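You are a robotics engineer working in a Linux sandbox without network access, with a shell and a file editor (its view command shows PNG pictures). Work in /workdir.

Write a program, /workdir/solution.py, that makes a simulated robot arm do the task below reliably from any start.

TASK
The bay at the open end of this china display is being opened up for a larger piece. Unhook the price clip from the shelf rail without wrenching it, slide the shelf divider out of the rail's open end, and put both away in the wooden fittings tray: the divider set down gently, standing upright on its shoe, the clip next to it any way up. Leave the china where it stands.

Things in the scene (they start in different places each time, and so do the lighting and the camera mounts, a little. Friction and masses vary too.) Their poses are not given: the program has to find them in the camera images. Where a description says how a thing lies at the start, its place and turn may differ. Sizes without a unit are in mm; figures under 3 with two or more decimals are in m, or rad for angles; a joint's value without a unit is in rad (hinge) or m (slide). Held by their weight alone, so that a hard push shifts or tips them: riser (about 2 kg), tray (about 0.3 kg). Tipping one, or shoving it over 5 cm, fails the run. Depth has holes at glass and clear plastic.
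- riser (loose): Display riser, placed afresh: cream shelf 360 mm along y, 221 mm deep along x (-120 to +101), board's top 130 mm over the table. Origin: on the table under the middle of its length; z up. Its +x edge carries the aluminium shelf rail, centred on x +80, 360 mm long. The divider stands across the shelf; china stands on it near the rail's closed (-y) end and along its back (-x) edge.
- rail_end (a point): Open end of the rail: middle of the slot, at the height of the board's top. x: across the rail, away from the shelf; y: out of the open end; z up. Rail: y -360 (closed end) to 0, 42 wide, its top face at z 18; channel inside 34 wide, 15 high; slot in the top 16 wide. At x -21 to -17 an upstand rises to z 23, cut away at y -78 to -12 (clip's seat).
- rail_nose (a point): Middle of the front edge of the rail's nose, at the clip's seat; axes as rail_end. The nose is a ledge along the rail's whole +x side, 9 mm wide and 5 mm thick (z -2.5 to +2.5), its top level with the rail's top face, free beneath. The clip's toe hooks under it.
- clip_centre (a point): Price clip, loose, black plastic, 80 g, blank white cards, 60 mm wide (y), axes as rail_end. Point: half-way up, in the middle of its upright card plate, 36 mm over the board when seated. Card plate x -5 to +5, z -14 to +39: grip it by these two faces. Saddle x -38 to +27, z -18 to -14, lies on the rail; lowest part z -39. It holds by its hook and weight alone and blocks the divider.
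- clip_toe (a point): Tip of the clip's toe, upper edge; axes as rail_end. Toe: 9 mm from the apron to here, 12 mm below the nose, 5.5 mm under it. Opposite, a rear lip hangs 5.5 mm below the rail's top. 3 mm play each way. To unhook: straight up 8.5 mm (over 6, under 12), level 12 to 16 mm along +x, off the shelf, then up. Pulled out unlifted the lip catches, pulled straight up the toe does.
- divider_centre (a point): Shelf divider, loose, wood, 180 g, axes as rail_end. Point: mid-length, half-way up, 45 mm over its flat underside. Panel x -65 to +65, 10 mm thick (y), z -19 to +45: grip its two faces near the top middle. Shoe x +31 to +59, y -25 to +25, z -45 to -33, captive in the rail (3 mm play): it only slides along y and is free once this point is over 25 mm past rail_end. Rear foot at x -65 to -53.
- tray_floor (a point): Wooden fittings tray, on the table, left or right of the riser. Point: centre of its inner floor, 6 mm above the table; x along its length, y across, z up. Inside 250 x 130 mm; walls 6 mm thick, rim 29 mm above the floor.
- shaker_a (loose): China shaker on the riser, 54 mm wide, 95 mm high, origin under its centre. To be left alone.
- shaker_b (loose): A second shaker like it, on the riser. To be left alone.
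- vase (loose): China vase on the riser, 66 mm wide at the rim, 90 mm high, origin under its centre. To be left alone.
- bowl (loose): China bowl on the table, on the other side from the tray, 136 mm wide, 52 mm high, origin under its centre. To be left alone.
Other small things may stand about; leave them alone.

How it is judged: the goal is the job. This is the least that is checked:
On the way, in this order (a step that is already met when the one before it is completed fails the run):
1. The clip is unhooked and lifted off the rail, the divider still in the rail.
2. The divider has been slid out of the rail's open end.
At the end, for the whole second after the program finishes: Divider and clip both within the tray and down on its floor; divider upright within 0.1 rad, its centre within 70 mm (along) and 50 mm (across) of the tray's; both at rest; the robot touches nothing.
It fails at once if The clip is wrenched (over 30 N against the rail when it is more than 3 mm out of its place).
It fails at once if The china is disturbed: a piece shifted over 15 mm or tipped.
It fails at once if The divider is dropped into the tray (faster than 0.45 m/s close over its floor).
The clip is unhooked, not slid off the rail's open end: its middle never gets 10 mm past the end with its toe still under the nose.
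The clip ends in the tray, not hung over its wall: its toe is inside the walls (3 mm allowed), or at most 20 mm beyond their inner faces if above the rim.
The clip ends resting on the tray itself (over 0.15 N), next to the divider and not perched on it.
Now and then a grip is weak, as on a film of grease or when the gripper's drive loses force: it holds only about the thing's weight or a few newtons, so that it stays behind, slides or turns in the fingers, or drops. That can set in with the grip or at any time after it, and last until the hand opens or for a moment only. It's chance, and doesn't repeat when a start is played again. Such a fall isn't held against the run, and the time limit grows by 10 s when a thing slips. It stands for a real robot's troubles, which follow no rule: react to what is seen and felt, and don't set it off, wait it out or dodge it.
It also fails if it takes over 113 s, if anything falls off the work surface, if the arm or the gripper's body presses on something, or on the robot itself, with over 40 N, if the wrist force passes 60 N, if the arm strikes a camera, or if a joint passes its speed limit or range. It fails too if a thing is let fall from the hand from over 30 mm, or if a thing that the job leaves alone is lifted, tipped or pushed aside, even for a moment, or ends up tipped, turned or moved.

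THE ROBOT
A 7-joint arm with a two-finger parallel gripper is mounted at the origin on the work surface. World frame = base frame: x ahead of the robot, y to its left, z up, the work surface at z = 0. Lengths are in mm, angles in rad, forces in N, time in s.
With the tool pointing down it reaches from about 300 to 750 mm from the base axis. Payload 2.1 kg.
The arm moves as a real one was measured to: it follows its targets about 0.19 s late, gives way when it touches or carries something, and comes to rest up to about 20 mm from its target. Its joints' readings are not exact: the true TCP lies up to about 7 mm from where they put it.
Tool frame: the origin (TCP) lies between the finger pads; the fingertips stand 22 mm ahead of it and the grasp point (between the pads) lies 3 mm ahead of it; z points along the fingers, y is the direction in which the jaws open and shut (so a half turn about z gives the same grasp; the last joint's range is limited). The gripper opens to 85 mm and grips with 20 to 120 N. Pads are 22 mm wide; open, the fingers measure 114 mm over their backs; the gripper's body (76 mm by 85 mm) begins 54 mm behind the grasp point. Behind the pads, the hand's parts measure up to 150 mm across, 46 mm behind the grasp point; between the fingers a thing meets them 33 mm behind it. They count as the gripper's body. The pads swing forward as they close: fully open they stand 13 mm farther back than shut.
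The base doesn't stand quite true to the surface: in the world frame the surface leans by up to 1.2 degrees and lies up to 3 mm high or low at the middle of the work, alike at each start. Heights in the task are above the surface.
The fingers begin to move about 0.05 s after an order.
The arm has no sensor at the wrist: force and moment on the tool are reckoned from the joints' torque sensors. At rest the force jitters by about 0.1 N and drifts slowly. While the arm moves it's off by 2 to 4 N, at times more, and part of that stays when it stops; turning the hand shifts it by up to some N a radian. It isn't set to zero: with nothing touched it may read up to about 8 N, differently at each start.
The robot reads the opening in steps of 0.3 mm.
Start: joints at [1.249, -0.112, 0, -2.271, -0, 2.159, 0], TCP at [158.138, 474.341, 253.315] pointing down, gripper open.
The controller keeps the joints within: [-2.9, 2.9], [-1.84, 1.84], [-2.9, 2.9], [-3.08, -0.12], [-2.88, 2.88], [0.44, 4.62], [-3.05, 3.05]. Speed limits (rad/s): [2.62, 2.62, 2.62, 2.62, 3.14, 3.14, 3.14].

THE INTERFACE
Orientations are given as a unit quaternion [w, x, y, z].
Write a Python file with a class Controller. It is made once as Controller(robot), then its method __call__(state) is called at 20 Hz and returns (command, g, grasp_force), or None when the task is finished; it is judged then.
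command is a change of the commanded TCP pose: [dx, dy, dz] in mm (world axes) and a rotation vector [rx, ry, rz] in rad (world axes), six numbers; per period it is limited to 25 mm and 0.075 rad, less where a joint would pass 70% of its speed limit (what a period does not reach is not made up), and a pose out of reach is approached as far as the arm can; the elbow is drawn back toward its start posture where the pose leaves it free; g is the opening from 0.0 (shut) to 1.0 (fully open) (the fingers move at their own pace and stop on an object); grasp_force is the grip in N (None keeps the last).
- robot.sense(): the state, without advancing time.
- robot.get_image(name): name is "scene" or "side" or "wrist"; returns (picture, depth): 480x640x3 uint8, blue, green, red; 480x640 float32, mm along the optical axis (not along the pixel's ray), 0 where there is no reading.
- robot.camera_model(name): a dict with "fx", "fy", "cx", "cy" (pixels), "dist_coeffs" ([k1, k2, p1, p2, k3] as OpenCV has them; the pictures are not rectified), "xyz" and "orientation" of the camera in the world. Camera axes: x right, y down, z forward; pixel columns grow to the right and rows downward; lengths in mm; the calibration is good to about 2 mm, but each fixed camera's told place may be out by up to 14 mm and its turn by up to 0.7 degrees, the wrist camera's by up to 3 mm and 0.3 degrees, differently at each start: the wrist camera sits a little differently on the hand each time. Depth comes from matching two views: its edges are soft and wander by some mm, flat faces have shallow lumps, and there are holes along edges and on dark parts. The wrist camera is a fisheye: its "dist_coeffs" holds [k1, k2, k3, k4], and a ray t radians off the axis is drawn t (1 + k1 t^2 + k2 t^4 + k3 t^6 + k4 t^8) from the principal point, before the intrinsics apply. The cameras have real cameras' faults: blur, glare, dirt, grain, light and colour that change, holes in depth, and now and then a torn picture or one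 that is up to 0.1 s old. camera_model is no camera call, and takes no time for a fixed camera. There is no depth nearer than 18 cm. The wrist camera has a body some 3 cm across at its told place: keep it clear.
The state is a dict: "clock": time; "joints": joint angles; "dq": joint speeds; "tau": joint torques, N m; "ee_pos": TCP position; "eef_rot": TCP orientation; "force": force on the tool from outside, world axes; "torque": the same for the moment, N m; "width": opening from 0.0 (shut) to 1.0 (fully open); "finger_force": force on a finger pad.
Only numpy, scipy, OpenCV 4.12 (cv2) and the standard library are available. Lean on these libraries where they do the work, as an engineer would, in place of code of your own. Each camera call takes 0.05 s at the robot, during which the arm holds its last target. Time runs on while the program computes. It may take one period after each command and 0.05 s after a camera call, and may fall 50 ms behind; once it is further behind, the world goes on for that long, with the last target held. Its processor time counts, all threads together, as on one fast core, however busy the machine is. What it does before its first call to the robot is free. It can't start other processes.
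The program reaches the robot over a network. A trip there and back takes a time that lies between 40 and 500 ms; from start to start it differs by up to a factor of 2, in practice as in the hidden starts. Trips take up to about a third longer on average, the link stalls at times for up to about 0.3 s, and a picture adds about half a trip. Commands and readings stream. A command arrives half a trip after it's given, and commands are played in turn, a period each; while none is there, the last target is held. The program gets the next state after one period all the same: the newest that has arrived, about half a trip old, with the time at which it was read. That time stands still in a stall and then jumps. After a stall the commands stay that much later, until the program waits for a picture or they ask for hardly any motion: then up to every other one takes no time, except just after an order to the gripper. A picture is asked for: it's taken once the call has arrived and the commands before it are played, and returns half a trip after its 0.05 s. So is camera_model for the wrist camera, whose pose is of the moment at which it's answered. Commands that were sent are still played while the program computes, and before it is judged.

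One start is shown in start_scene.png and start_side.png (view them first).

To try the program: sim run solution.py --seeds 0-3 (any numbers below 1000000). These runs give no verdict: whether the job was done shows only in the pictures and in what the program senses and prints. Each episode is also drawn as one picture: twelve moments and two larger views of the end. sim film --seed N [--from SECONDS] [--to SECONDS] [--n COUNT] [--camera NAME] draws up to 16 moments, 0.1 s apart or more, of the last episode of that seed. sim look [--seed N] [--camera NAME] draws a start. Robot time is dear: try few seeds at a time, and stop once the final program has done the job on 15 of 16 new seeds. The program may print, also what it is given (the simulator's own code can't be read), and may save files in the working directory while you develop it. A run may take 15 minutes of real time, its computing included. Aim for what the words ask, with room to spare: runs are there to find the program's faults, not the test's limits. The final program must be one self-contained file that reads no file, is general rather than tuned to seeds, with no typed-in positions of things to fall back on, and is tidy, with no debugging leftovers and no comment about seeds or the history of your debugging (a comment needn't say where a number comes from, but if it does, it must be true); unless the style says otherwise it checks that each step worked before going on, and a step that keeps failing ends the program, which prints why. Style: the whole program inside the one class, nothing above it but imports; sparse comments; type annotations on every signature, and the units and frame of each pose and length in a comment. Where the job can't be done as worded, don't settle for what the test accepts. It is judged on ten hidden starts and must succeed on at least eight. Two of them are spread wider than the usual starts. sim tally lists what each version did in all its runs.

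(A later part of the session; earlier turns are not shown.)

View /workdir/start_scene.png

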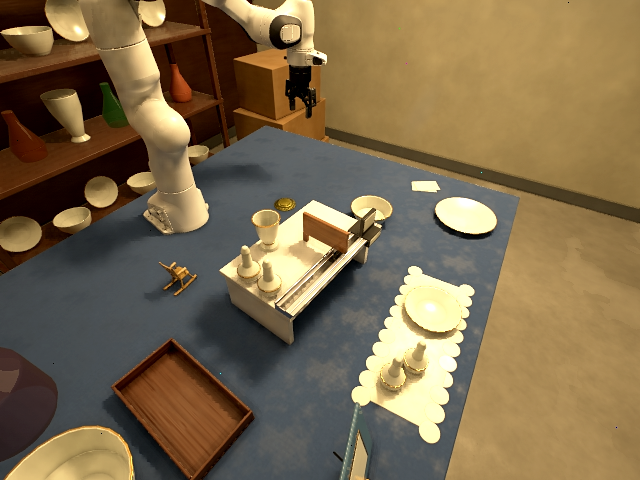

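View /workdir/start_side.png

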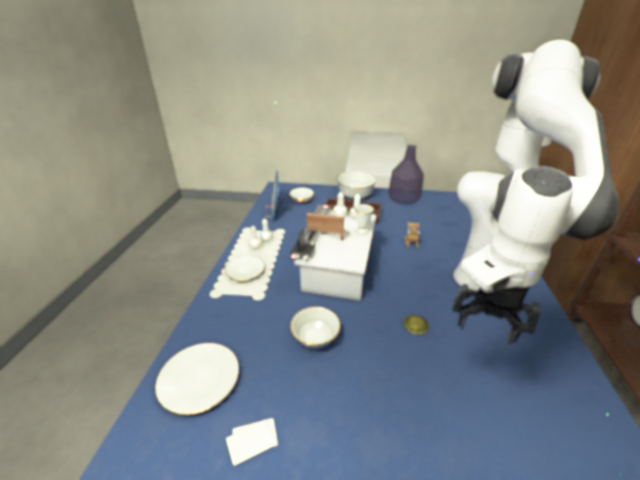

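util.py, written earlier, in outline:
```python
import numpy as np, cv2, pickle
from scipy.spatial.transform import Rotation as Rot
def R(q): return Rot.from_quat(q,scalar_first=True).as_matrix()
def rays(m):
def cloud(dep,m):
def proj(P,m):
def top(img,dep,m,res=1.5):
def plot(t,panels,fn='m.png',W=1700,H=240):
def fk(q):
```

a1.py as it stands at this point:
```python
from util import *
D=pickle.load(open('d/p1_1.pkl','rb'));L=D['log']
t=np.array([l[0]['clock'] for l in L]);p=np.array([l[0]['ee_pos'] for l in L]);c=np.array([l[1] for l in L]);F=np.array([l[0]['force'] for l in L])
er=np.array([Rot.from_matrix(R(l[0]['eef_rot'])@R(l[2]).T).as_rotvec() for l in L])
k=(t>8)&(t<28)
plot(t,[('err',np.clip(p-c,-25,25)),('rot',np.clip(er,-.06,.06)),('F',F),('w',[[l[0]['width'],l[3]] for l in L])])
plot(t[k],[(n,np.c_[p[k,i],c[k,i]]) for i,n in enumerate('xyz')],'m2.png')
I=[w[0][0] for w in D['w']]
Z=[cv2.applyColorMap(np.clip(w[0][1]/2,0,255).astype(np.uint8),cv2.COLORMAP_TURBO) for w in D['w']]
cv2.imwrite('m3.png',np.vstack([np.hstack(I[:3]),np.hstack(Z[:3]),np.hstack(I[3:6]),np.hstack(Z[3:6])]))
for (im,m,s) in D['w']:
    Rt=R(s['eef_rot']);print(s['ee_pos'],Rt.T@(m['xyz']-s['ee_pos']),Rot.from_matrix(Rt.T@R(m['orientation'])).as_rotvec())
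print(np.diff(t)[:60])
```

```bash
cd /workdir; cat > solution.py <<'E'
from collections import deque
from itertools import product
from types import SimpleNamespace
from typing import Any, Callable, Generator, Optional, Sequence

import cv2
import numpy as np
from scipy import ndimage
from scipy.optimize import least_squares
from scipy.spatial import ConvexHull
from scipy.spatial.transform import Rotation


class Controller:
    """Unhooks the price clip, slides the divider out of the rail and puts both in the tray.

    Units are mm, rad, N and s unless noted. A pose is a 4x4 matrix in the world frame
    unless noted. A twist is [dx, dy, dz (mm), rotation vector (rad)] along world axes.
    The rail, tray, clip and divider frames are the task's rail_end, tray_floor,
    clip_centre and divider_centre. Steps are generators that yield once a period.
    """

    Step = Generator[None, None, Any]
    PERIOD = 0.05  # s
    STROKE = 85.0  # mm, full opening
    GRIP, LIGHT_GRIP = 60.0, 20.0  # N
    TRIES = 4

    # Shapes as boxes [low corner, high corner], mm, each in the thing's own frame.
    CLIP = np.array([[[-5, -30, -14], [5, 30, 39]], [[-38, -30, -18], [27, 30, -14]],
                     [[-38, -30, -23.5], [-34, 30, -18]], [[23.5, -30, -39], [27, 30, -18]],
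                     [[14.5, -30, -39], [23.5, 30, -35]]])
    DIVIDER = np.array([[[-65, -5, -19], [65, 5, 45]], [[31, -25, -45], [59, 25, -33]],
                        [[-65, -5, -45], [-53, 5, -19]], [[39, -5, -33], [51, 5, -19]]], float)
    RISER = np.array([[[-200, -360, -130], [21, 0, 0]], [[-21, -360, 0], [30, 0, 18]]], float)
    TRAY = np.array([[[-131, -71, -6], [131, 71, 0]],
                     [[-131, -71, 0], [-125, 71, 29]], [[125, -71, 0], [131, 71, 29]],
                     [[-131, -71, 0], [131, -65, 29]], [[-131, 65, 0], [131, 71, 29]]], float)
    # Outline edges [from, to], mm in the rail and tray frames, counter-clockwise from above.
    RISER_EDGES = np.array([[[30, -340, 18], [30, -90, 18]], [[-45, 0, 0], [-192, 0, 0]],
                            [[-200, -8, 0], [-200, -200, 0]]], float)
    TRAY_EDGES = np.array([[[131, -62, 29], [131, 62, 29]], [[120, 71, 29], [-120, 71, 29]],
                           [[-131, 62, 29], [-131, -62, 29]], [[-120, -71, 29], [120, -71, 29]]], float)
    BOARD_HEIGHT, FLOOR_HEIGHT = 130.0, 6.0  # mm over the table
    CLIP_SEAT = (10.0, -45.0, 36.0)  # mm, rail frame
    CLIP_HOLD = (0.0, 0.0, 19.0)  # mm, TCP in the clip frame
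    DIVIDER_HOLD = (5.0, 0.0, 25.0)  # mm, TCP in the divider frame, toward the shoe's weight
    CLIP_WEIGHT, DIVIDER_WEIGHT = 0.8, 1.8  # N
    CRUISE = 205.0  # mm, TCP over the board: a carried thing clears the china

    # Arm: links as (a mm, d mm, alpha), then a spring and friction model fitted to its motion.
    LINKS = ((0, 333, 0), (0, 0, -np.pi / 2), (0, 316, np.pi / 2), (82.5, 0, np.pi / 2),
             (-82.5, 384, -np.pi / 2), (0, 0, np.pi / 2), (88, 0, np.pi / 2))
    FLANGE = 107.0  # mm along the last joint's axis
    JOINT_SPRING = np.diag([40.0, 30, 50, 25, 35, 25, 10])  # N m / rad
    FLANGE_SPRING = np.diag([400.0, 400, 400, 15, 15, 15])  # N / m, N m / rad
    FRICTION = np.array([0.4, 0.95, 0.4, 0.65, 0.6, 0.5, 0.25])  # N m
    TO_SI = np.array([1e-3, 1e-3, 1e-3, 1, 1, 1])  # twist to m and rad
    LEVER = np.array([1, 1, 1, 150, 150, 150])  # twist to mm, a turn counted at 150 mm

    def __init__(self, robot: Any) -> None:
        self.robot = robot
        self.lenses = {name: robot.camera_model(name) for name in ("scene", "side", "wrist")}
        self.state = robot.sense()
        self.mount = np.linalg.inv(self._tcp()) @ self._told_pose("wrist")  # camera in the tool frame
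        self.rays = {name: self._rays(lens) for name, lens in self.lenses.items()}
        self.goal = self._tcp()  # where the TCP should be
        self.sent = self._tcp()  # sum of the commands so far
        self.trail = deque([self.goal] * 40, maxlen=40)  # past goals, newest first
        self.lag = 10.0  # periods from a goal to its reading
        self.bias = np.zeros(6)  # twist that cancels the steady error
        self.bias_anchor: Optional[np.ndarray] = None  # the bias when a contact began
        self.feedback = np.ones(6)  # which axes are corrected
        self.lean = np.zeros(7)  # share of each joint's friction that is fed forward
        self.load = 0.0  # N, carried weight
        self.opening = self.STROKE  # mm
        self.grip = self.GRIP
        self.held_width: Optional[float] = None  # mm, opening at which a thing was gripped
        self.lost_at: Optional[np.ndarray] = None  # mm, world: TCP when it left the fingers
        self.rail = self.tray = np.eye(4)
        self.job = self._job()

    def __call__(self, state: dict) -> Optional[tuple[np.ndarray, float, float]]:
        self.state = state
        if self.held_width is not None and self.lost_at is None and self._width() < self.held_width / 2:
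            self.lost_at, self.load = np.array(state["ee_pos"]), 0.0
        try:
            next(self.job)
        except StopIteration:
            return None
        except RuntimeError as reason:
            print(f"Stopped: {reason}")
            return None
        return self._servo(), self.opening / self.STROKE, self.grip

    # ---------------------------------------------------------------- the job

    def _job(self) -> Step:
        self._survey()
        clip, divider_y = yield from self._inspect_rail()
        clip = yield from self._stow_clip(clip)
        yield from self._stow_divider(divider_y, clip)
        print("Done: the divider and the clip are in the tray.")

    def _survey(self) -> None:
        """Finds the riser and the tray roughly, with the fixed cameras."""
        for _ in range(self.TRIES):
            clouds = []
            for name in ("scene", "side"):
                points = self._look(name).points
                points = points[(points[:, 0] > 200) & (np.hypot(*points[:, :2].T) < 900)]
                table = self._level(np.eye(4), points[np.abs(points[:, 2]) < 45])
                clouds.append(np.c_[points[:, :2], self._into(table, points)[:, 2]])
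            both = np.vstack(clouds)
            board, riser_cover = self._match(both[np.abs(both[:, 2] - 138) < 22], self._riser_stamp,
                                             np.arange(-0.8, 0.8, 0.03), 5.0)
            trays = [self._match(cloud[np.abs(cloud[:, 2] - 32) < 14], self._tray_stamp,
                                 np.arange(-1.57, 1.57, 0.04), 4.0) for cloud in clouds]
            tray, tray_cover = max(trays, key=lambda match: match[1])
            if riser_cover > 0.25 and tray_cover > 0.15:
                self.rail = board @ self._pose((85, 180, self.BOARD_HEIGHT))
                self.tray = tray @ self._pose((0, 0, self.FLOOR_HEIGHT))
                return
        raise RuntimeError("the fixed cameras do not show the riser and the tray")

    def _inspect_rail(self) -> Step:
        """Returns the clip's pose and the divider's y (mm, rail frame)."""
        self.opening = 45.0
        for attempt in range(self.TRIES):
            yield from self._travel(self._hand(self.rail, (-40, -12, 175 + 10 * attempt), np.pi / 2))
            view = yield from self._wrist_view()
            if self._fit_riser(view):
                clip, divider_y = self._find_seated_clip(view), self._find_divider_y(view)
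                if clip is not None and divider_y is not None:
                    return clip, divider_y
        raise RuntimeError("the wrist camera does not show the rail with its clip and divider")

    def _stow_clip(self, clip: np.ndarray) -> Step:
        """Takes the clip from its pose to the tray and returns its pose there."""
        for _ in range(self.TRIES):
            if self._on_rail(clip):
                grasp = self._hand(self.rail, self._into(self.rail, self._at(clip, self.CLIP_HOLD)), np.pi / 2)
                held = (yield from self._grasp(grasp, 10.0)) and (yield from self._unhook())
            else:
                grasp, width = self._loose_clip_grasp(clip)
                held = (yield from self._grasp(grasp, width)) and (yield from self._lift(self.CLIP_WEIGHT))
            if held:
                yield from self._deliver_clip(np.linalg.inv(grasp) @ clip)
            place = yield from self._release()
            clip = yield from self._search(self.CLIP, place)
            if self._in_tray(self.CLIP, clip) and self._divider_spot(clip)[1] > 5:
                return clip
            print("The clip is not in its place in the tray: taking it again.")
        raise RuntimeError("the clip could not be put in the tray")

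    def _unhook(self) -> Step:
        """Up, out and up again; True if the clip came off the rail in the fingers."""
        seat = self.goal
        self.load = self.CLIP_WEIGHT
        for offset in ((0, 0, 8.5), (14, 0, 8.5)):  # mm, rail axes
            yield from self._move([self._shifted(seat, self.rail, offset)], speed=18)
            yield from self._settle(1.3, 1.5)
        free = self._into(self.rail, self._tcp()[:3, 3])[0] - self._into(self.rail, seat[:3, 3])[0] > 10
        if free:
            free = yield from self._move([self._shifted(seat, self.rail, (15, 0, 40))], speed=35, limit=8)
        if not free:
            print("The clip caught on the rail.")
            yield from self._move([self._shifted(seat, self.rail, (0, 0, 8.5)), seat], speed=20)
            yield from self._settle(2.0, 1.0)
            return False
        self.bias_anchor = None
        return self.lost_at is None

    def _deliver_clip(self, clip_in_hand: np.ndarray) -> Step:
        """Carries the clip to the tray and sets it down; clip_in_hand is in the tool frame."""
        yaw = np.pi / 2 if self.held_width > 30 else 0.0  # its 60 mm side lies along the tray
        for attempt in range(self.TRIES):
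            yield from self._travel(self._hand(self.tray, (20, 0, 215 + 15 * attempt), yaw))
            if self.lost_at is not None:
                return
            if self._fit_tray((yield from self._wrist_view())):
                break
        else:
            raise RuntimeError("the wrist camera does not show the tray")
        corners = self._at(self._hand(np.eye(4), (0, 0, 0), yaw) @ clip_in_hand, self._corners(self.CLIP))
        low, high = corners.min(0), corners.max(0)  # mm from the TCP, tray axes
        x = -125 + max(17 - low[0], 58 * np.sin(yaw))
        ys = np.arange(-30.0, 31.0)
        room = np.min([65 + low[1] + ys, 65 - high[1] - ys, self._riser_room(np.full_like(ys, x), ys)], axis=0)
        yield from self._set_down(self._hand(self.tray, (x, ys[room.argmax()], -low[2]), yaw))

    def _stow_divider(self, divider_y: float, clip: np.ndarray) -> Step:
        """Takes the divider from divider_y (mm, rail frame) to the tray, beside the clip's pose."""
        divider = yield from self._search(self.DIVIDER, self._at(self.rail, (-45, divider_y, 45)))
        for _ in range(self.TRIES):
            if divider[:3, 2] @ self.rail[:3, 2] < 0.85:
                raise RuntimeError("the divider has fallen over and cannot be gripped by its faces")
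            in_rail = self._in_rail(divider)
            if in_rail:
                grasp = self._hand(self.rail, self._into(self.rail, self._at(divider, self.DIVIDER_HOLD)), 0.0)
            else:
                grasp = self._facing_out(self._hand(divider, self.DIVIDER_HOLD, 0.0))
            held = yield from self._grasp(grasp, 10.0)
            if held:
                held = yield from (self._slide_out() if in_rail else self._lift(self.DIVIDER_WEIGHT))
            if held:
                turn = 0.0 if grasp[:3, 0] @ divider[:3, 0] > 0 else np.pi
                spot = self.tray @ self._pose((*self._divider_spot(clip, turn)[0], 45), turn)
                target = self._hand(spot, self.DIVIDER_HOLD, turn)
                yield from self._travel(self._shifted(target, self.tray, (0, 0, 125)))
                yield from self._set_down(target)
            place = yield from self._release()
            divider = yield from self._search(self.DIVIDER, place)
            x, y, _ = self._into(self.tray, divider[:3, 3])
            upright = divider[:3, 2] @ self.tray[:3, 2] > np.cos(0.1)
            if upright and self._in_tray(self.DIVIDER, divider) and abs(x) < 65 and abs(y) < 45:
                return
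            print("The divider is not standing in the tray: taking it again.")
        raise RuntimeError("the divider could not be put in the tray")

    def _slide_out(self) -> Step:
        """True if the divider came out of the rail's open end in the fingers."""
        start = self.goal
        run = 42 - self._into(self.rail, start[:3, 3])[1]  # mm, to 17 past the point where it is free
        self.load = self.DIVIDER_WEIGHT
        free = yield from self._move([self._shifted(start, self.rail, (0, 8, 1.5))], speed=20, limit=10)
        if free:
            free = yield from self._move([self._shifted(start, self.rail, (0, run, 1.5))], speed=65, limit=10)
        if free:
            yield from self._settle(6.0, 1.0)
            free = self._into(self.rail, self._tcp()[:3, 3])[1] > 32
        if free:
            self.bias_anchor = None
        else:
            print("The divider did not slide out.")
            yield from self._relax()
        return free and self.lost_at is None

    # ---------------------------------------------------------------- handling

    def _grasp(self, grasp: np.ndarray, width: float) -> Step:
        """Comes down to the TCP pose grasp; True if the fingers shut on a thing of width (mm)."""
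        self.opening, self.grip = min(width + 26, self.STROKE), self.GRIP
        yield from self._travel(grasp @ self._pose((0, 0, -55)))
        yield from self._settle(3.0, 1.5)
        clear = yield from self._move([grasp], speed=60, limit=9)
        if not clear:
            print("The fingers met something on the way down.")
            return False
        yield from self._settle(1.5, 1.5)
        self.feedback = np.zeros(6)
        yield from self._fingers(0.0)
        self._adopt_pose()
        self.feedback, self.bias_anchor = np.ones(6), self.bias.copy()
        if abs(self._width() - width) > 3 + 0.1 * width:
            print(f"The fingers shut to {self._width():.1f} mm instead of {width:.0f} mm.")
            return False
        self.held_width = self._width()
        return True

    def _lift(self, weight: float) -> Step:
        """Lifts a thing of weight (N) that stands free; True if it came along."""
        self.load, self.bias_anchor = weight, None
        free = yield from self._move([self.goal @ self._pose((0, 0, -50))], speed=60, limit=12)
        return free and self.lost_at is None

    def _set_down(self, target: np.ndarray) -> Step:
        """Lowers the held thing until it is felt to stand; target is the TCP pose expected then."""
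        def above(height: float) -> np.ndarray:  # mm
            return self._shifted(target, self.tray, (0, 0, height))

        if self.lost_at is None:
            yield from self._move([above(125), above(45)], speed=130)
            yield from self._settle(2.5, 1.5)
        if self.lost_at is not None:
            return
        self.feedback, self.bias_anchor = np.array([1, 1, 0, 1, 1, 1]), self.bias.copy()
        yield from self._move([above(-22)], speed=20, limit=4.0, axis=self.tray[:3, 2])
        yield from self._wait(self.lag)
        height = self._into(self.tray, self._tcp()[:3, 3])[2] - self._into(self.tray, target[:3, 3])[2]
        if height > 5 and self.lost_at is None:
            print(f"Touched down {height:.0f} mm early: letting it level in a light grip.")
            self.grip = self.LIGHT_GRIP
            yield from self._level_in_grip()
        if height < -14 and self.lost_at is None:
            raise RuntimeError("the tray's floor was not felt")
        yield from self._relax()

    def _level_in_grip(self) -> Step:
        """Leans on a thing that stands on a corner until the hand sinks no farther."""
        for _ in range(5):
            before = self._tcp()[2, 3]
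            depth = before - 15 - self.goal[2, 3]  # mm; the arm's give makes this about 9 N
            yield from self._move([self._shifted(self.goal, self.tray, (0, 0, depth))], speed=25)
            yield from self._wait(self.lag + 2)
            if before - self._tcp()[2, 3] < 1.0:
                return

    def _relax(self) -> Step:
        """Takes the arm's push off whatever it touches."""
        self.load, self.feedback = 0.0, np.zeros(6)
        yield from self._move([self._tcp()], speed=40, watch_grip=False)
        yield from self._wait(4)

    def _release(self) -> Step:
        """Opens and backs off; returns where the thing should now be (mm, world)."""
        lost = self.lost_at is not None
        if lost:
            print("The thing slipped out of the fingers.")
        place = self.lost_at if lost else self._tcp()[:3, 3]
        self.held_width, self.lost_at, self.load = None, None, 0.0
        if not lost:
            yield from self._fingers(min(self._width() + 22, self.STROKE))
        self.feedback, self.bias_anchor = np.ones(6), None
        if self.goal[2, 3] < self.rail[2, 3] + 150:
            yield from self._move([self._shifted(self.goal, self.rail, (0, 0, 60))], speed=110)
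        return place

    def _fingers(self, opening: float) -> Step:
        """Sets the opening (mm) and waits until the fingers have moved and come to rest."""
        self.opening = opening
        start, recent = self._width(), deque(maxlen=4)
        for _ in range(50):
            clock = self.state["clock"]
            yield
            if self.state["clock"] > clock:
                recent.append(self._width())
            if len(recent) == 4 and abs(recent[-1] - start) > 3 and np.ptp(recent) < 0.5:
                return

    def _search(self, shape: np.ndarray, place: np.ndarray) -> Step:
        """Looks for the clip or the divider around place (mm, world) and returns its pose."""
        self.opening = max(self.opening, 36.0)
        for attempt, aside in enumerate((0, 0, 60, -60)):  # mm
            at_tray = np.all(np.abs(self._into(self.tray, place)[:2]) < (150, 90))
            if at_tray:
                y = 45 if shape is self.DIVIDER else 0
                hand = self._hand(self.tray, (60, y + aside, 215 + 20 * attempt), 0.0)
            else:
                x, y, _ = self._into(self.rail, place)
                hand = self._hand(self.rail, (x + 45, y + 40 + aside, 185 + 15 * attempt), 0.0)
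            yield from self._travel(hand)
            view = yield from self._wrist_view()
            (self._fit_tray if at_tray else self._fit_riser)(view)
            pose = self._find(shape, view, place)
            if pose is not None:
                return pose
        raise RuntimeError(f"the {'clip' if shape is self.CLIP else 'divider'} is nowhere to be seen")

    def _loose_clip_grasp(self, clip: np.ndarray) -> tuple[np.ndarray, float]:
        """TCP pose and width (mm) for a clip that lies anywhere, any way up."""
        up = self.tray[:3, 2]
        if clip[:3, 2] @ up > 0.9:
            jaw, point, width = clip[:3, 0], self._at(clip, self.CLIP_HOLD), 10.0
        elif abs(clip[:3, 1] @ up) > 0.7:
            jaw, point, width = clip[:3, 0], self._at(clip, (0, 0, 14)) + 10 * up, 10.0
        else:
            jaw, point, width = clip[:3, 1], self._at(clip, (0, 0, -6)), 60.0
        lowest = (self._at(clip, self._corners(self.CLIP)) @ up).min()
        point = point + up * max(0.0, lowest + 28 - point @ up)  # fingertips 6 mm over its support
        yaw = np.arctan2(jaw @ self.tray[:3, 1], jaw @ self.tray[:3, 0]) + np.pi / 2
        return self._facing_out(self._hand(self.tray, self._into(self.tray, point), yaw)), width

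    def _divider_spot(self, clip: np.ndarray, turn: float = 0.0) -> tuple[np.ndarray, float]:
        """The roomiest place (mm, tray frame) for the divider, turned by turn, and its room (mm)."""
        spots = np.array(list(product(np.arange(-54.0, 55.0, 3), np.arange(-36.0, 37.0, 3))))
        outline = self._into(self.tray, self._at(clip, self._outline(self.CLIP)))
        fingers = [[[-8, -32, 0], [18, 32, 45]]]  # mm, divider frame
        footprint = np.vstack([self.DIVIDER, fingers])[..., :2]
        offsets = (outline[None, :, :2] - spots[:, None]) * np.cos(turn)
        to_clip = self._box_distance(offsets.reshape(-1, 2), footprint).reshape(len(spots), -1).min(1)
        room = np.min([60 - np.abs(spots[:, 0]), 40 - np.abs(spots[:, 1]), to_clip,
                       self._riser_room(*spots.T)], axis=0)
        return spots[room.argmax()], float(room.max())

    def _riser_room(self, x: np.ndarray, y: np.ndarray) -> np.ndarray:
        """Room (mm) between the riser and the hand at x, y (mm, tray frame)."""
        points = self._into(self.rail, self._at(self.tray, np.c_[x, y, np.zeros_like(x)]))
        return self._box_distance(points[:, :2], self.RISER[..., :2]) - 72

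    def _on_rail(self, clip: np.ndarray) -> bool:
        x, y, z = self._into(self.rail, clip[:3, 3]) - self.CLIP_SEAT
        return abs(x) < 25 and abs(y) < 45 and abs(z) < 15 and clip[:3, 2] @ self.rail[:3, 2] > 0.85

    def _in_rail(self, divider: np.ndarray) -> bool:
        x, y, z = self._into(self.rail, divider[:3, 3])
        return abs(x + 45) < 15 and y < 25 and abs(z - 45) < 12

    def _in_tray(self, shape: np.ndarray, pose: np.ndarray) -> bool:
        corners = self._into(self.tray, self._at(pose, self._corners(shape)))
        return bool(np.all(np.abs(corners[:, :2]) < (129, 69)) and corners[:, 2].min() < 6)

    # ---------------------------------------------------------------- motion

    def _travel(self, target: np.ndarray) -> Step:
        """Moves to the TCP pose target, over the china if the way crosses the riser."""
        start, end = (self._into(self.rail, pose[:3, 3]) for pose in (self.goal, target))
        way = np.linspace(start, end, 30)
        china = np.array([[[-200, -360], [21, -120]], [[-200, -360], [-120, 0]]])  # mm, rail frame
        carrying = self.held_width is not None
        level = max(start[2], end[2])
        if np.linalg.norm((end - start)[:2]) > 90 and self._box_distance(way[:, :2], china).min() < 90:
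            level = max(level, self.CRUISE if carrying else 160)
        elif np.linalg.norm((end - start)[:2]) > 90:
            level = max(level, 125 if carrying else 110)
        path = [self._shifted(pose, self.rail, (0, 0, level - z))
                for pose, z in ((self.goal, start[2]), (target, end[2]))] + [target]
        yield from self._move(path, speed=190 if carrying else 270)

    def _move(self, path: Sequence[np.ndarray], speed: float, limit: float = np.inf,
              axis: Optional[np.ndarray] = None, watch_grip: bool = True) -> Step:
        """Leads the goal through TCP poses at speed (mm/s), rounding the corners.

        Returns False if it stopped early: the thing held was lost, or the force, along
        the world axis if one is given, changed by limit (N).
        """
        start = self.goal
        legs, begin = [], 0.0
        for a, b in zip([start, *path], path):
            twist = self._twist(a, b)
            cruise = max(np.linalg.norm(twist[:3]) / speed, np.linalg.norm(twist[3:]) / 1.1, 0.01)
            ramp = min(cruise, 0.25 + speed / 600)
            if legs:
                begin = legs[-1][1] + legs[-1][2] + legs[-1][3] - min(ramp, legs[-1][3])
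            legs.append((twist, begin, cruise, ramp))
        forces = deque(maxlen=3)
        baseline = np.array(self.state["force"])
        for tick in range(1, int(np.ceil(sum(legs[-1][1:]) / self.PERIOD)) + 1):
            self.goal = start
            for twist, begin, cruise, ramp in legs:
                self.goal = self._twisted(self.goal, twist * self._progress(tick * self.PERIOD - begin, cruise, ramp))
            yield
            forces.append(self.state["force"])
            force = np.median(forces, axis=0)
            if axis is not None and tick <= self.lag + 3:
                baseline = force  # the reading shifts as the joints start to move
            change = np.linalg.norm(force - baseline) if axis is None else (force - baseline) @ axis
            if change > limit or (watch_grip and self.lost_at is not None and speed < 100):
                return False
        return True

    @staticmethod
    def _progress(time: float, cruise: float, ramp: float) -> float:
        """Share of a leg done at time, for a speed that rises and falls smoothly over ramp (all s)."""
        def run(t: float) -> float:
            u = min(max(t / ramp, 0.0), 1.0)
            return ramp * (u ** 3 - u ** 4 / 2) + max(t - ramp, 0.0)

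        return (run(time) - run(time - cruise)) / cruise

    def _wait(self, periods: float) -> Step:
        for _ in range(round(periods)):
            yield

    def _settle(self, tolerance: float, patience: float) -> Step:
        """Waits until the TCP is within tolerance (mm) of the goal, for at most patience (s) more than the lag."""
        for _ in range(round(self.lag + patience / self.PERIOD)):
            error = self._twist(self._tcp(), self.goal)
            if np.linalg.norm(error[:3]) < tolerance and np.linalg.norm(error[3:]) < 0.012 * tolerance:
                return
            yield

    def _adopt_pose(self) -> None:
        """Makes the present TCP pose the goal without changing the command."""
        self.bias = self.bias + self._twist(self._tcp(), self.goal)
        self.goal = self._tcp()
        self.trail.extend([self.goal] * self.trail.maxlen)

    def _servo(self) -> np.ndarray:
        """The twist to command: the goal, plus what friction, load and sag take away."""
        tcp = self._tcp()
        jacobian, flange = self._jacobians(tcp)
        to_joints = np.linalg.pinv(jacobian) * self.TO_SI
        advance = self._twist(self.trail[0], self.goal)
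        self.trail.appendleft(self.goal)

        trail = np.array(self.trail)
        errors = np.c_[trail[:, :3, 3] - tcp[:3, 3],
                       Rotation.from_matrix(trail[:, :3, :3] @ tcp[:3, :3].T).as_rotvec()]
        misses = np.linalg.norm(errors * self.LEVER, axis=1)
        late = round(self.lag)
        pace = np.linalg.norm((errors[late - 2] - errors[late + 2]) * self.LEVER) / (4 * self.PERIOD)
        if pace > 120:
            self.lag += 0.1 * (np.clip(misses.argmin(), 4, 24) - self.lag)
        # The nearest goal of about the right age, so that lateness is not taken for error.
        error = errors[late - 3 + misses[late - 3:late + 4].argmin()] * self.feedback * (pace < 100)
        error = np.clip(error * self.LEVER, -6, 6) / self.LEVER

        self.bias = self.bias + error * 0.5 / self.lag
        centre, span = (0.0, 25) if self.bias_anchor is None else (self.bias_anchor, 7)
        self.bias = centre + np.clip((self.bias - centre) * self.LEVER, -span, span) / self.LEVER
        self.lean = np.clip(self.lean + to_joints @ (advance / 0.0015 + error / 0.025), -1, 1)

        torque = self.FRICTION * self.lean + jacobian[2] * self.load
        spring = self.JOINT_SPRING + flange.T @ self.FLANGE_SPRING @ flange
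        give = jacobian @ np.linalg.solve(spring, torque) / self.TO_SI
        command = self._twist(self.sent, self._twisted(self.goal, self.bias + give))
        command /= max(1.0, np.linalg.norm(command[:3]) / 24, np.linalg.norm(command[3:]) / 0.072)
        self.sent = self._twisted(self.sent, command)
        return command

    def _jacobians(self, tcp: np.ndarray) -> tuple[np.ndarray, np.ndarray]:
        """Jacobians (m, rad; world axes) at the TCP pose and at the flange."""
        link, links = np.eye(4), []
        for (a, d, alpha), angle in zip(self.LINKS, self.state["joints"]):
            ca, sa, c, s = np.cos(alpha), np.sin(alpha), np.cos(angle), np.sin(angle)
            link = link @ [[c, -s, 0, a], [s * ca, c * ca, -sa, -d * sa], [s * sa, c * sa, ca, d * ca], [0, 0, 0, 1]]
            links.append(link)
        axes, origins = np.array(links)[:, :3, 2], np.array(links)[:, :3, 3]
        at_tcp, at_flange = (np.vstack([np.cross(axes, point - origins).T / 1000, axes.T])
                             for point in (tcp[:3, 3], self._at(link, (0, 0, self.FLANGE))))
        return at_tcp, at_flange

    # ---------------------------------------------------------------- vision

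    def _wrist_view(self) -> Step:
        """Lets the arm come to rest and returns a wrist view."""
        yield from self._wait(4)
        self.feedback = np.zeros(6)
        yield from self._wait(5)
        view = self._look("wrist")
        self.feedback = np.ones(6)
        self.trail.extend([self.goal] * self.trail.maxlen)
        return view

    def _look(self, name: str) -> SimpleNamespace:
        """A picture, its camera's pose, and its depth points (mm, world) with their colours."""
        picture, depth = self.robot.get_image(name)
        self.state = self.robot.sense()
        pose = self._tcp() @ self.mount if name == "wrist" else self._told_pose(name)
        seen = (depth > 0) & (depth < 1800)
        points = self._at(pose, self.rays[name][seen] * depth[seen, None])
        return SimpleNamespace(picture=picture, pose=pose, points=points, colours=picture[seen])

    @staticmethod
    def _intrinsics(lens: dict) -> tuple[np.ndarray, np.ndarray]:
        matrix = np.array([[lens["fx"], 0, lens["cx"]], [0, lens["fy"], lens["cy"]], [0, 0, 1]])
        return matrix, np.asarray(lens["dist_coeffs"], float)

    def _rays(self, lens: dict) -> np.ndarray:
        """Each pixel's ray in the camera frame, scaled to a depth of 1."""
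        matrix, distortion = self._intrinsics(lens)
        pixels = np.dstack(np.meshgrid(np.arange(640.0), np.arange(480.0))).reshape(-1, 1, 2)
        undistort = cv2.fisheye.undistortPoints if len(distortion) == 4 else cv2.undistortPoints
        return np.dstack([undistort(pixels, matrix, distortion).reshape(480, 640, 2), np.ones((480, 640))])

    def _project(self, view: SimpleNamespace, points: np.ndarray) -> np.ndarray:
        """Pixel column and row of points (mm, world) in a wrist view."""
        local = self._into(view.pose, points).reshape(-1, 1, 3)
        pixels = cv2.fisheye.projectPoints(local, np.zeros(3), np.zeros(3), *self._intrinsics(self.lenses["wrist"]))[0]
        return pixels.reshape(*points.shape[:-1], 2)

    def _level(self, pose: np.ndarray, points: np.ndarray) -> np.ndarray:
        """The pose, raised and tilted onto the plane in which most points (mm, world) lie."""
        local = self._into(pose, points[::len(points) // 4000 + 1])
        if len(local) < 100:
            return pose
        design = np.c_[local[:, :2], np.ones(len(local))]
        plane = np.array([0, 0, np.median(local[:, 2])])
        for scale in (8, 6, 4, 3, 2, 1.5, 1.5):  # mm
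            weights = 1 / (1 + ((design @ plane - local[:, 2]) / scale) ** 2)
            plane = np.linalg.lstsq(design * weights[:, None], local[:, 2] * weights, rcond=None)[0]
        return pose @ self._twisted(np.eye(4), np.array([0, 0, plane[2], plane[1], -plane[0], 0]))

    @staticmethod
    def _riser_stamp(x: np.ndarray, y: np.ndarray) -> np.ndarray:
        """Weights at x, y (mm from the middle of the riser's top): for on it, against beside it."""
        outside = np.maximum(np.abs(x) - 115, np.abs(y) - 180)
        return (outside < 0) * 2.0 - (outside < 25)

    @staticmethod
    def _tray_stamp(x: np.ndarray, y: np.ndarray) -> np.ndarray:
        """Weights at x, y (mm, tray frame): for on the rim, against beside it."""
        off_rim = np.abs(np.maximum(np.abs(x) - 128, np.abs(y) - 68))
        return np.clip((9 - off_rim) / 6, -0.4, 1) * (off_rim < 28)

    def _match(self, points: np.ndarray, stamp: Callable[[np.ndarray, np.ndarray], np.ndarray],
               yaws: np.ndarray, cell: float) -> tuple[np.ndarray, float]:
        """Level pose, in the frame of the points (mm), at which a stamp covers them best, and its cover."""
        if len(points) < 30:
            return np.eye(4), 0.0
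        origin = points[:, :2].min(0) - 150
        index = np.round((points[:, :2] - origin) / cell).astype(int)
        grid = np.zeros(index.max(0) + int(150 / cell), np.float32)
        grid[tuple(index.T)] = 1
        reach = int(250 / cell)
        x, y = np.mgrid[-reach:reach + 1, -reach:reach + 1] * cell
        best = (np.eye(4), 0.0)
        for yaw in yaws:
            c, s = np.cos(yaw), np.sin(yaw)
            kernel = stamp(c * x + s * y, c * y - s * x).astype(np.float32)
            cover = cv2.filter2D(grid, -1, kernel / kernel.clip(0).sum(), borderType=cv2.BORDER_CONSTANT)
            peak = np.unravel_index(cover.argmax(), cover.shape)
            if cover[peak] > best[1]:
                best = (self._pose((*(origin + np.array(peak) * cell), 0), yaw), float(cover[peak]))
        return best

    def _snap(self, view: SimpleNamespace, shade: np.ndarray, pose: np.ndarray,
              edges: np.ndarray) -> tuple[np.ndarray, np.ndarray]:
        """Slides and turns a pose until its edges lie where the image shade falls outward.

        Also returns the share of each edge that was seen there.
        """
        samples = np.linspace(edges[:, 0], edges[:, 1], 30, axis=1).reshape(-1, 3)
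        along = np.repeat(edges[:, 1] - edges[:, 0], 30, axis=0)
        normals = np.cross(along, (0, 0, 1)) / np.linalg.norm(along, axis=1, keepdims=True)
        offsets = np.arange(-20, 20.1, 0.25)  # mm
        pixels = self._project(view, self._at(pose, samples[:, None] + offsets[:, None] * normals[:, None]))
        profiles = cv2.remap(shade, pixels.astype(np.float32), None, cv2.INTER_LINEAR)
        fall = np.tanh(-ndimage.gaussian_filter1d(profiles, 4, order=1) / 0.05)
        pivot = samples.mean(0) * (1, 1, 0)
        effect = np.c_[normals[:, :2], np.cross(samples - pivot, normals)[:, 2] / 200]
        shift = np.zeros(3)  # mm along x, along y, and around at a radius of 200 mm
        for step in (1.0, 0.2):
            trials = shift + np.array(list(product(range(-8, 9), repeat=3))) * step
            index = np.clip(np.round((trials @ effect.T + 20) / 0.25).astype(int), 0, len(offsets) - 1)
            strength = fall[np.arange(len(samples)), index]
            best = strength.sum(1).argmax()
            shift = trials[best]
        correction = self._pose(pivot + (*shift[:2], 0), shift[2] / 200) @ self._pose(-pivot)
        return pose @ correction, (strength[best] > 0.2).reshape(len(edges), -1).mean(1)

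    def _fit_riser(self, view: SimpleNamespace) -> bool:
        """Refines the rail's pose from a wrist view; False if the riser is not seen well."""
        local = self._into(self.rail, view.points)
        near = self._box_distance(local[:, :2], self.RISER[..., :2]) < 45
        rail = self._level(self.rail, view.points[near & (np.abs(local[:, 2]) < 25) & (local[:, 0] < -30)])
        rail = rail @ self._pose((-85, -180, 0))
        local = self._into(rail, view.points[near])
        on_top = local[(local[:, 2] > -6) & (local[:, 2] < 24)]
        rough, cover = self._match(on_top, self._riser_stamp, np.arange(-0.12, 0.121, 0.015), 3.0)
        shade = np.log(view.picture[..., 2].astype(np.float32) + 20)
        fits = [self._snap(view, shade, start @ self._pose((85, 180, 0)), self.RISER_EDGES)
                for start in (rail @ rough, rail)]
        rail, seen = max(fits, key=lambda fit: fit[1].sum())
        if cover < 0.1 or seen[1] < 0.4 or seen[0] + seen[2] < 0.8:
            return False
        self.rail = rail
        return True

    def _fit_tray(self, view: SimpleNamespace) -> bool:
        """Refines the tray's pose from a wrist view; False if it is not seen well."""
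        local = self._into(self.tray, view.points)
        distance = self._box_distance(local[:, :2], self.TRAY[:1, :, :2])
        around = (distance > 15) & (distance < 160) & (np.abs(local[:, 2] + self.FLOOR_HEIGHT) < 25)
        table = self._level(self.tray @ self._pose((0, 0, -self.FLOOR_HEIGHT)), view.points[around])
        tray = table @ self._pose((0, 0, self.FLOOR_HEIGHT))
        local = self._into(tray, view.points[distance < 50])
        rough, cover = self._match(local[np.abs(local[:, 2] - 25) < 10], self._tray_stamp,
                                   np.arange(-0.12, 0.121, 0.015), 3.0)
        picture = cv2.GaussianBlur(view.picture.astype(np.float32), (0, 0), 0.8) + 8
        warmth = 1.5 * np.log(picture[..., 2] / picture[..., 0])
        fits = [self._snap(view, warmth, start, self.TRAY_EDGES) for start in (tray @ rough, tray)]
        tray, seen = max(fits, key=lambda fit: fit[1].sum())
        if cover < 0.1 or max(seen[0], seen[2]) < 0.4 or seen[1] + seen[3] < 0.6:
            return False
        self.tray = tray
        return True

    def _loose_points(self, view: SimpleNamespace) -> np.ndarray:
        """Mask of the view's points that stand above the table, the riser and the tray."""
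        on_rail, on_tray = self._into(self.rail, view.points), self._into(self.tray, view.points)
        nearer_tray = np.linalg.norm(on_tray, axis=1) < 200
        height = np.where(nearer_tray, on_tray[:, 2] + self.FLOOR_HEIGHT, on_rail[:, 2] + self.BOARD_HEIGHT)
        loose = (height > 9) & (height < 250)
        loose[loose] = ((self._box_distance(on_rail[loose], self.RISER) > 6)
                        & (self._box_distance(on_tray[loose], self.TRAY) > 6))
        return loose

    def _find_seated_clip(self, view: SimpleNamespace) -> Optional[np.ndarray]:
        seat = self.rail @ self._pose(self.CLIP_SEAT)
        local = self._into(seat, view.points)
        points = self._thin(view.points[(self._box_distance(local, self.CLIP) < 10) & (local[:, 2] > -8)], 2.5)
        if len(points) < 15:
            return None
        pose, explained = self._fit_shape(self.CLIP, points, view, seat, (3, 3, 0.3, 0.002, 0.002, 0.002))
        return pose if explained > 0.5 * len(points) else None

    def _find_divider_y(self, view: SimpleNamespace) -> Optional[float]:
        """Where the divider stands along the rail (mm, rail frame)."""
        local = self._into(self.rail, view.points)
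        local = local[np.all((local > (-110, -340, 28)) & (local < (20, -85, 95)), axis=1)]
        cells = np.histogram2d(local[:, 1], local[:, 0], (np.arange(-340, -84, 5), np.arange(-110, 21, 5)))[0]
        length = 5 * ((cells[1:] + cells[:-1]) > 0).sum(1)  # mm of a straight wall across the shelf
        return -340.0 + 5 * length.argmax() if length.max() >= 80 else None

    def _find(self, shape: np.ndarray, view: SimpleNamespace, place: np.ndarray) -> Optional[np.ndarray]:
        """Pose of the clip or the divider, lying any way near place (mm, world), or None."""
        blue, _, red = view.colours.astype(float).T
        white = np.percentile(view.colours.max(1), 99)
        coloured = view.colours.max(1) < 0.6 * white if shape is self.CLIP else red > 1.12 * blue
        near = np.linalg.norm(view.points[:, :2] - place[:2], axis=1) < 260
        points = self._thin(view.points[self._loose_points(view) & coloured & near], 4.0)
        if len(points) < 30:
            return None
        index = ((points - points.min(0)) / 7).astype(int)
        grid = np.zeros(index.max(0) + 1, bool)
        grid[tuple(index.T)] = True
        labels = ndimage.label(grid, np.ones((3, 3, 3)))[0][tuple(index.T)]
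        heaps = [points[labels == label] for label in np.flatnonzero(np.bincount(labels) >= 30)]
        for heap in sorted(heaps, key=lambda heap: np.linalg.norm(heap.mean(0)[:2] - place[:2]))[:5]:
            size = np.ptp((heap - heap.mean(0)) @ np.linalg.svd(heap - heap.mean(0), full_matrices=False)[2][0])
            if not (45 < size < 125 if shape is self.CLIP else 85 < size < 190):  # mm
                continue
            fits = [self._fit_shape(shape, heap, view, start, (50, 50, 3, 0.03, 0.03, 1))
                    for start in self._resting_poses(shape, heap, view)]
            pose, explained = max(fits, key=lambda fit: fit[1])
            if explained > 0.6 * len(heap):
                return pose
        return None

    def _resting_poses(self, shape: np.ndarray, heap: np.ndarray, view: SimpleNamespace) -> list[np.ndarray]:
        """The few poses at rest under a heap of points (mm, world) that come nearest to it."""
        middle = (heap.min(0) + heap.max(0)) / 2
        on_rail, on_tray = self._into(self.rail, middle), self._into(self.tray, middle)
        if on_rail[2] > 0:
            supports = [self.rail @ self._pose((*on_rail[:2], z)) for z in (0, -3)]
        else:
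            inside = np.all(np.abs(on_tray[:2]) < (125, 65))
            supports = [self.tray @ self._pose((*on_tray[:2], 0 if inside else -self.FLOOR_HEIGHT))]
        corners = self._corners(shape)
        volumes = np.prod(shape[:, 1] - shape[:, 0], axis=1)
        mass_centre = volumes @ shape.mean(1) / volumes.sum()
        facets = np.unique(ConvexHull(corners).equations.round(4), axis=0)
        starts = []
        for facet in facets:
            foot = mass_centre - facet[:3] * (facet @ (*mass_centre, 1))
            if (facets @ (*foot, 1)).max() > 0.1:
                continue
            lying = np.eye(4)
            lying[:3, :3] = Rotation.align_vectors([(0, 0, -1)], [facet[:3]])[0].as_matrix()
            turned = self._at(lying, corners)
            lying[:3, 3] = -np.r_[(turned.min(0) + turned.max(0))[:2] / 2, turned[:, 2].min()]
            starts += [supports[0] @ self._pose((0, 0, 0), yaw) @ lying for yaw in np.arange(0, 6.28, np.pi / 12)]
        if shape is self.CLIP and on_rail[2] > 0:
            starts.append(self.rail @ self._pose(self.CLIP_SEAT))
        sample = heap[::len(heap) // 120 + 1]
        starts.sort(key=lambda pose: self._box_distance(self._into(pose, sample),
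                                                        self._faces(shape, pose, view)).mean())
        return starts[:8]

    def _faces(self, shape: np.ndarray, pose: np.ndarray, view: SimpleNamespace) -> np.ndarray:
        """The faces of a shape at a pose that are turned to the camera, as flat boxes."""
        eye = self._into(pose, view.pose[:3, 3])
        faces = []
        for box, axis, side in product(shape, range(3), range(2)):
            if (eye[axis] - box[side, axis]) * (2 * side - 1) > 0:
                faces.append(box.copy())
                faces[-1][:, axis] = box[side, axis]
        return np.array(faces)

    def _fit_shape(self, shape: np.ndarray, points: np.ndarray, view: SimpleNamespace, start: np.ndarray,
                   freedom: Sequence[float]) -> tuple[np.ndarray, float]:
        """Pose near start, by about the twist freedom, that fits points (mm, world); and how many it explains."""
        sample = points[::len(points) // 250 + 1]
        faces = self._faces(shape, start, view)

        def misfit(twist: np.ndarray) -> np.ndarray:
            distance = self._box_distance(self._into(self._twisted(start, twist), sample), faces)
            return np.r_[2 * np.sqrt(np.log1p((distance / 2) ** 2)), twist / freedom]

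        twist = least_squares(misfit, np.zeros(6), x_scale=1 / self.LEVER * 10, max_nfev=20, ftol=1e-3).x
        pose = self._twisted(start, twist)
        distance = self._box_distance(self._into(pose, points), self._faces(shape, pose, view))
        return pose, float(np.exp(-(distance / 3) ** 2).sum())

    # ---------------------------------------------------------------- geometry

    def _tcp(self) -> np.ndarray:
        return self._placed(self.state["ee_pos"], self.state["eef_rot"])

    def _width(self) -> float:
        """The opening, mm."""
        return self.state["width"] * self.STROKE

    def _told_pose(self, camera: str) -> np.ndarray:
        return self._placed(self.lenses[camera]["xyz"], self.lenses[camera]["orientation"])

    @staticmethod
    def _placed(position: Sequence[float], quaternion: Sequence[float]) -> np.ndarray:
        pose = np.eye(4)
        pose[:3, :3], pose[:3, 3] = Rotation.from_quat(quaternion, scalar_first=True).as_matrix(), position
        return pose

    @staticmethod
    def _pose(position: Sequence[float], yaw: float = 0.0) -> np.ndarray:
        c, s = np.cos(yaw), np.sin(yaw)
        return np.array([[c, -s, 0, position[0]], [s, c, 0, position[1]], [0, 0, 1, position[2]], [0, 0, 0, 1]])

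    def _hand(self, frame: np.ndarray, position: Sequence[float], yaw: float) -> np.ndarray:
        """TCP pose pointing down, at position (mm) and with its x axis at yaw in frame."""
        return frame @ self._pose(position, yaw) @ np.diag([1.0, -1, -1, 1])

    def _facing_out(self, grasp: np.ndarray) -> np.ndarray:
        """The TCP pose or its half turn, whichever keeps the last joint nearer mid-range."""
        return grasp if grasp[:2, 0] @ grasp[:2, 3] > 0 else grasp @ self._pose((0, 0, 0), np.pi)

    @staticmethod
    def _shifted(pose: np.ndarray, frame: np.ndarray, offset: Sequence[float]) -> np.ndarray:
        """The pose moved by offset (mm along the axes of frame)."""
        moved = pose.copy()
        moved[:3, 3] += frame[:3, :3] @ offset
        return moved

    @staticmethod
    def _twist(start: np.ndarray, end: np.ndarray) -> np.ndarray:
        return np.r_[end[:3, 3] - start[:3, 3], Rotation.from_matrix(end[:3, :3] @ start[:3, :3].T).as_rotvec()]

    @staticmethod
    def _twisted(pose: np.ndarray, twist: np.ndarray) -> np.ndarray:
        moved = pose.copy()
        moved[:3, :3] = cv2.Rodrigues(twist[3:])[0] @ pose[:3, :3]
        moved[:3, 3] += twist[:3]
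        return moved

    @staticmethod
    def _at(frame: np.ndarray, points: Any) -> np.ndarray:
        """Points (mm) from frame into the world."""
        return np.asarray(points) @ frame[:3, :3].T + frame[:3, 3]

    @staticmethod
    def _into(frame: np.ndarray, points: np.ndarray) -> np.ndarray:
        """Points (mm) from the world into frame."""
        return (points - frame[:3, 3]) @ frame[:3, :3]

    @staticmethod
    def _box_distance(points: np.ndarray, boxes: np.ndarray) -> np.ndarray:
        """Distance (mm) from each point to the nearest box, all in one frame."""
        gap = points[:, None] - np.clip(points[:, None], boxes[:, 0], boxes[:, 1])
        return np.sqrt(np.einsum("ijk,ijk->ij", gap, gap).min(1))

    @staticmethod
    def _corners(shape: np.ndarray) -> np.ndarray:
        return np.array([corner for box in shape for corner in product(*box.T)])

    @staticmethod
    def _outline(shape: np.ndarray) -> np.ndarray:
        """Points (mm, the shape's frame) spread through a shape, about 10 mm apart."""
        return np.array([point for box in shape for point in
                         product(*(np.linspace(a, b, int((b - a) / 12) + 2) for a, b in box.T))])

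    @staticmethod
    def _thin(points: np.ndarray, cell: float) -> np.ndarray:
        """One point per cube of side cell (mm)."""
        return points[np.unique(np.floor(points / cell) @ (1, 1e3, 1e6), return_index=True)[1]]
E
cat > off.py <<'E'
from util import *
import importlib, time, glob, solution
np.set_printoptions(precision=3,suppress=True,linewidth=170)
C=solution.Controller
W0=pickle.load(open('d/p0_0.pkl','rb'))
class Fake:
    def __init__(s,D): s.D=D; s.st=W0['state']; s.w=None
    def camera_model(s,n): return W0['wrist'][1] if n=='wrist' else s.D[n][1]
    def sense(s): return s.st
    def get_image(s,n): return s.w if n=='wrist' else s.D[n][0]
def ps(T): return np.r_[T[:3,3].round(1),Rot.from_matrix(T[:3,:3]).as_rotvec()]
def draw(c,v,im,shape,T,col,k=2):
    for b in shape:
        cs=C._corners(b[None])
        for i in range(8):
            for j in (1,2,4):
                if not i&j:
                    px=(c._project(v,C._at(T,np.linspace(cs[i],cs[i|j],12)))+.5)*k-.5
                    cv2.polylines(im,[(px*8).astype(np.int32)],False,col,1,cv2.LINE_AA,3)
def wview(c,im,st):
    c.robot.w=im;c.robot.st=st;return c._look('wrist')
def spy(c,name,f):
    o=getattr(c,name)
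    def g(*a,**k):
        r=o(*a,**k);f(r);return r
    setattr(c,name,g)
E
cat > t1.py <<'E'
from off import *
for f in sorted(glob.glob('d/c_*')):
    t=time.process_time();c=C(Fake(pickle.load(open(f,'rb'))));t1=time.process_time();cov=[];spy(c,'_match',lambda r:cov.append(round(r[1],2)))
    c._survey();print(ps(c.rail)[[0,1,5]],ps(c.tray)[[0,1,5]],cov,round(t1-t,2),round(time.process_time()-t1,2))
D=pickle.load(open('d/p1_1.pkl','rb'));c=C(Fake(D));c._survey();print(ps(c.rail),ps(c.tray));out=[]
spy(c,'_snap',lambda r:print('  snap',ps(r[0]),r[1]))
for i in (0,2,3,4,5,6):
    im,m,st=D['w'][i];v=wview(c,im,st);t=time.process_time();o=cv2.resize(v.picture,None,fx=2,fy=2,interpolation=cv2.INTER_CUBIC)
    if i<5:
        print(i,c._fit_riser(v),time.process_time()-t,c._find_divider_y(v));T=c._find_seated_clip(v);iv=np.linalg.inv(c.rail)
        if T is not None: print(' clip',ps(iv@T))
        for sh,pl in ((c.CLIP,c.CLIP_SEAT),(c.DIVIDER,(-45,-220,45))):
            t=time.process_time();T=c._find(sh,v,c._at(c.rail,pl))
            if T is not None: print(' find',ps(iv@T),time.process_time()-t);draw(c,v,o,sh,T,(0,255,0))
        draw(c,v,o,c.RISER,c.rail,(0,0,255))
    else: print(i,c._fit_tray(v),time.process_time()-t);draw(c,v,o,c.TRAY,c.tray,(0,0,255))
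    out.append(o[60:700,300:940])
cv2.imwrite('m.png',np.vstack([np.hstack(out[:3]),np.hstack(out[3:])]))
E
OMP_NUM_THREADS=1 OPENBLAS_NUM_THREADS=1 python3 t1.py
```

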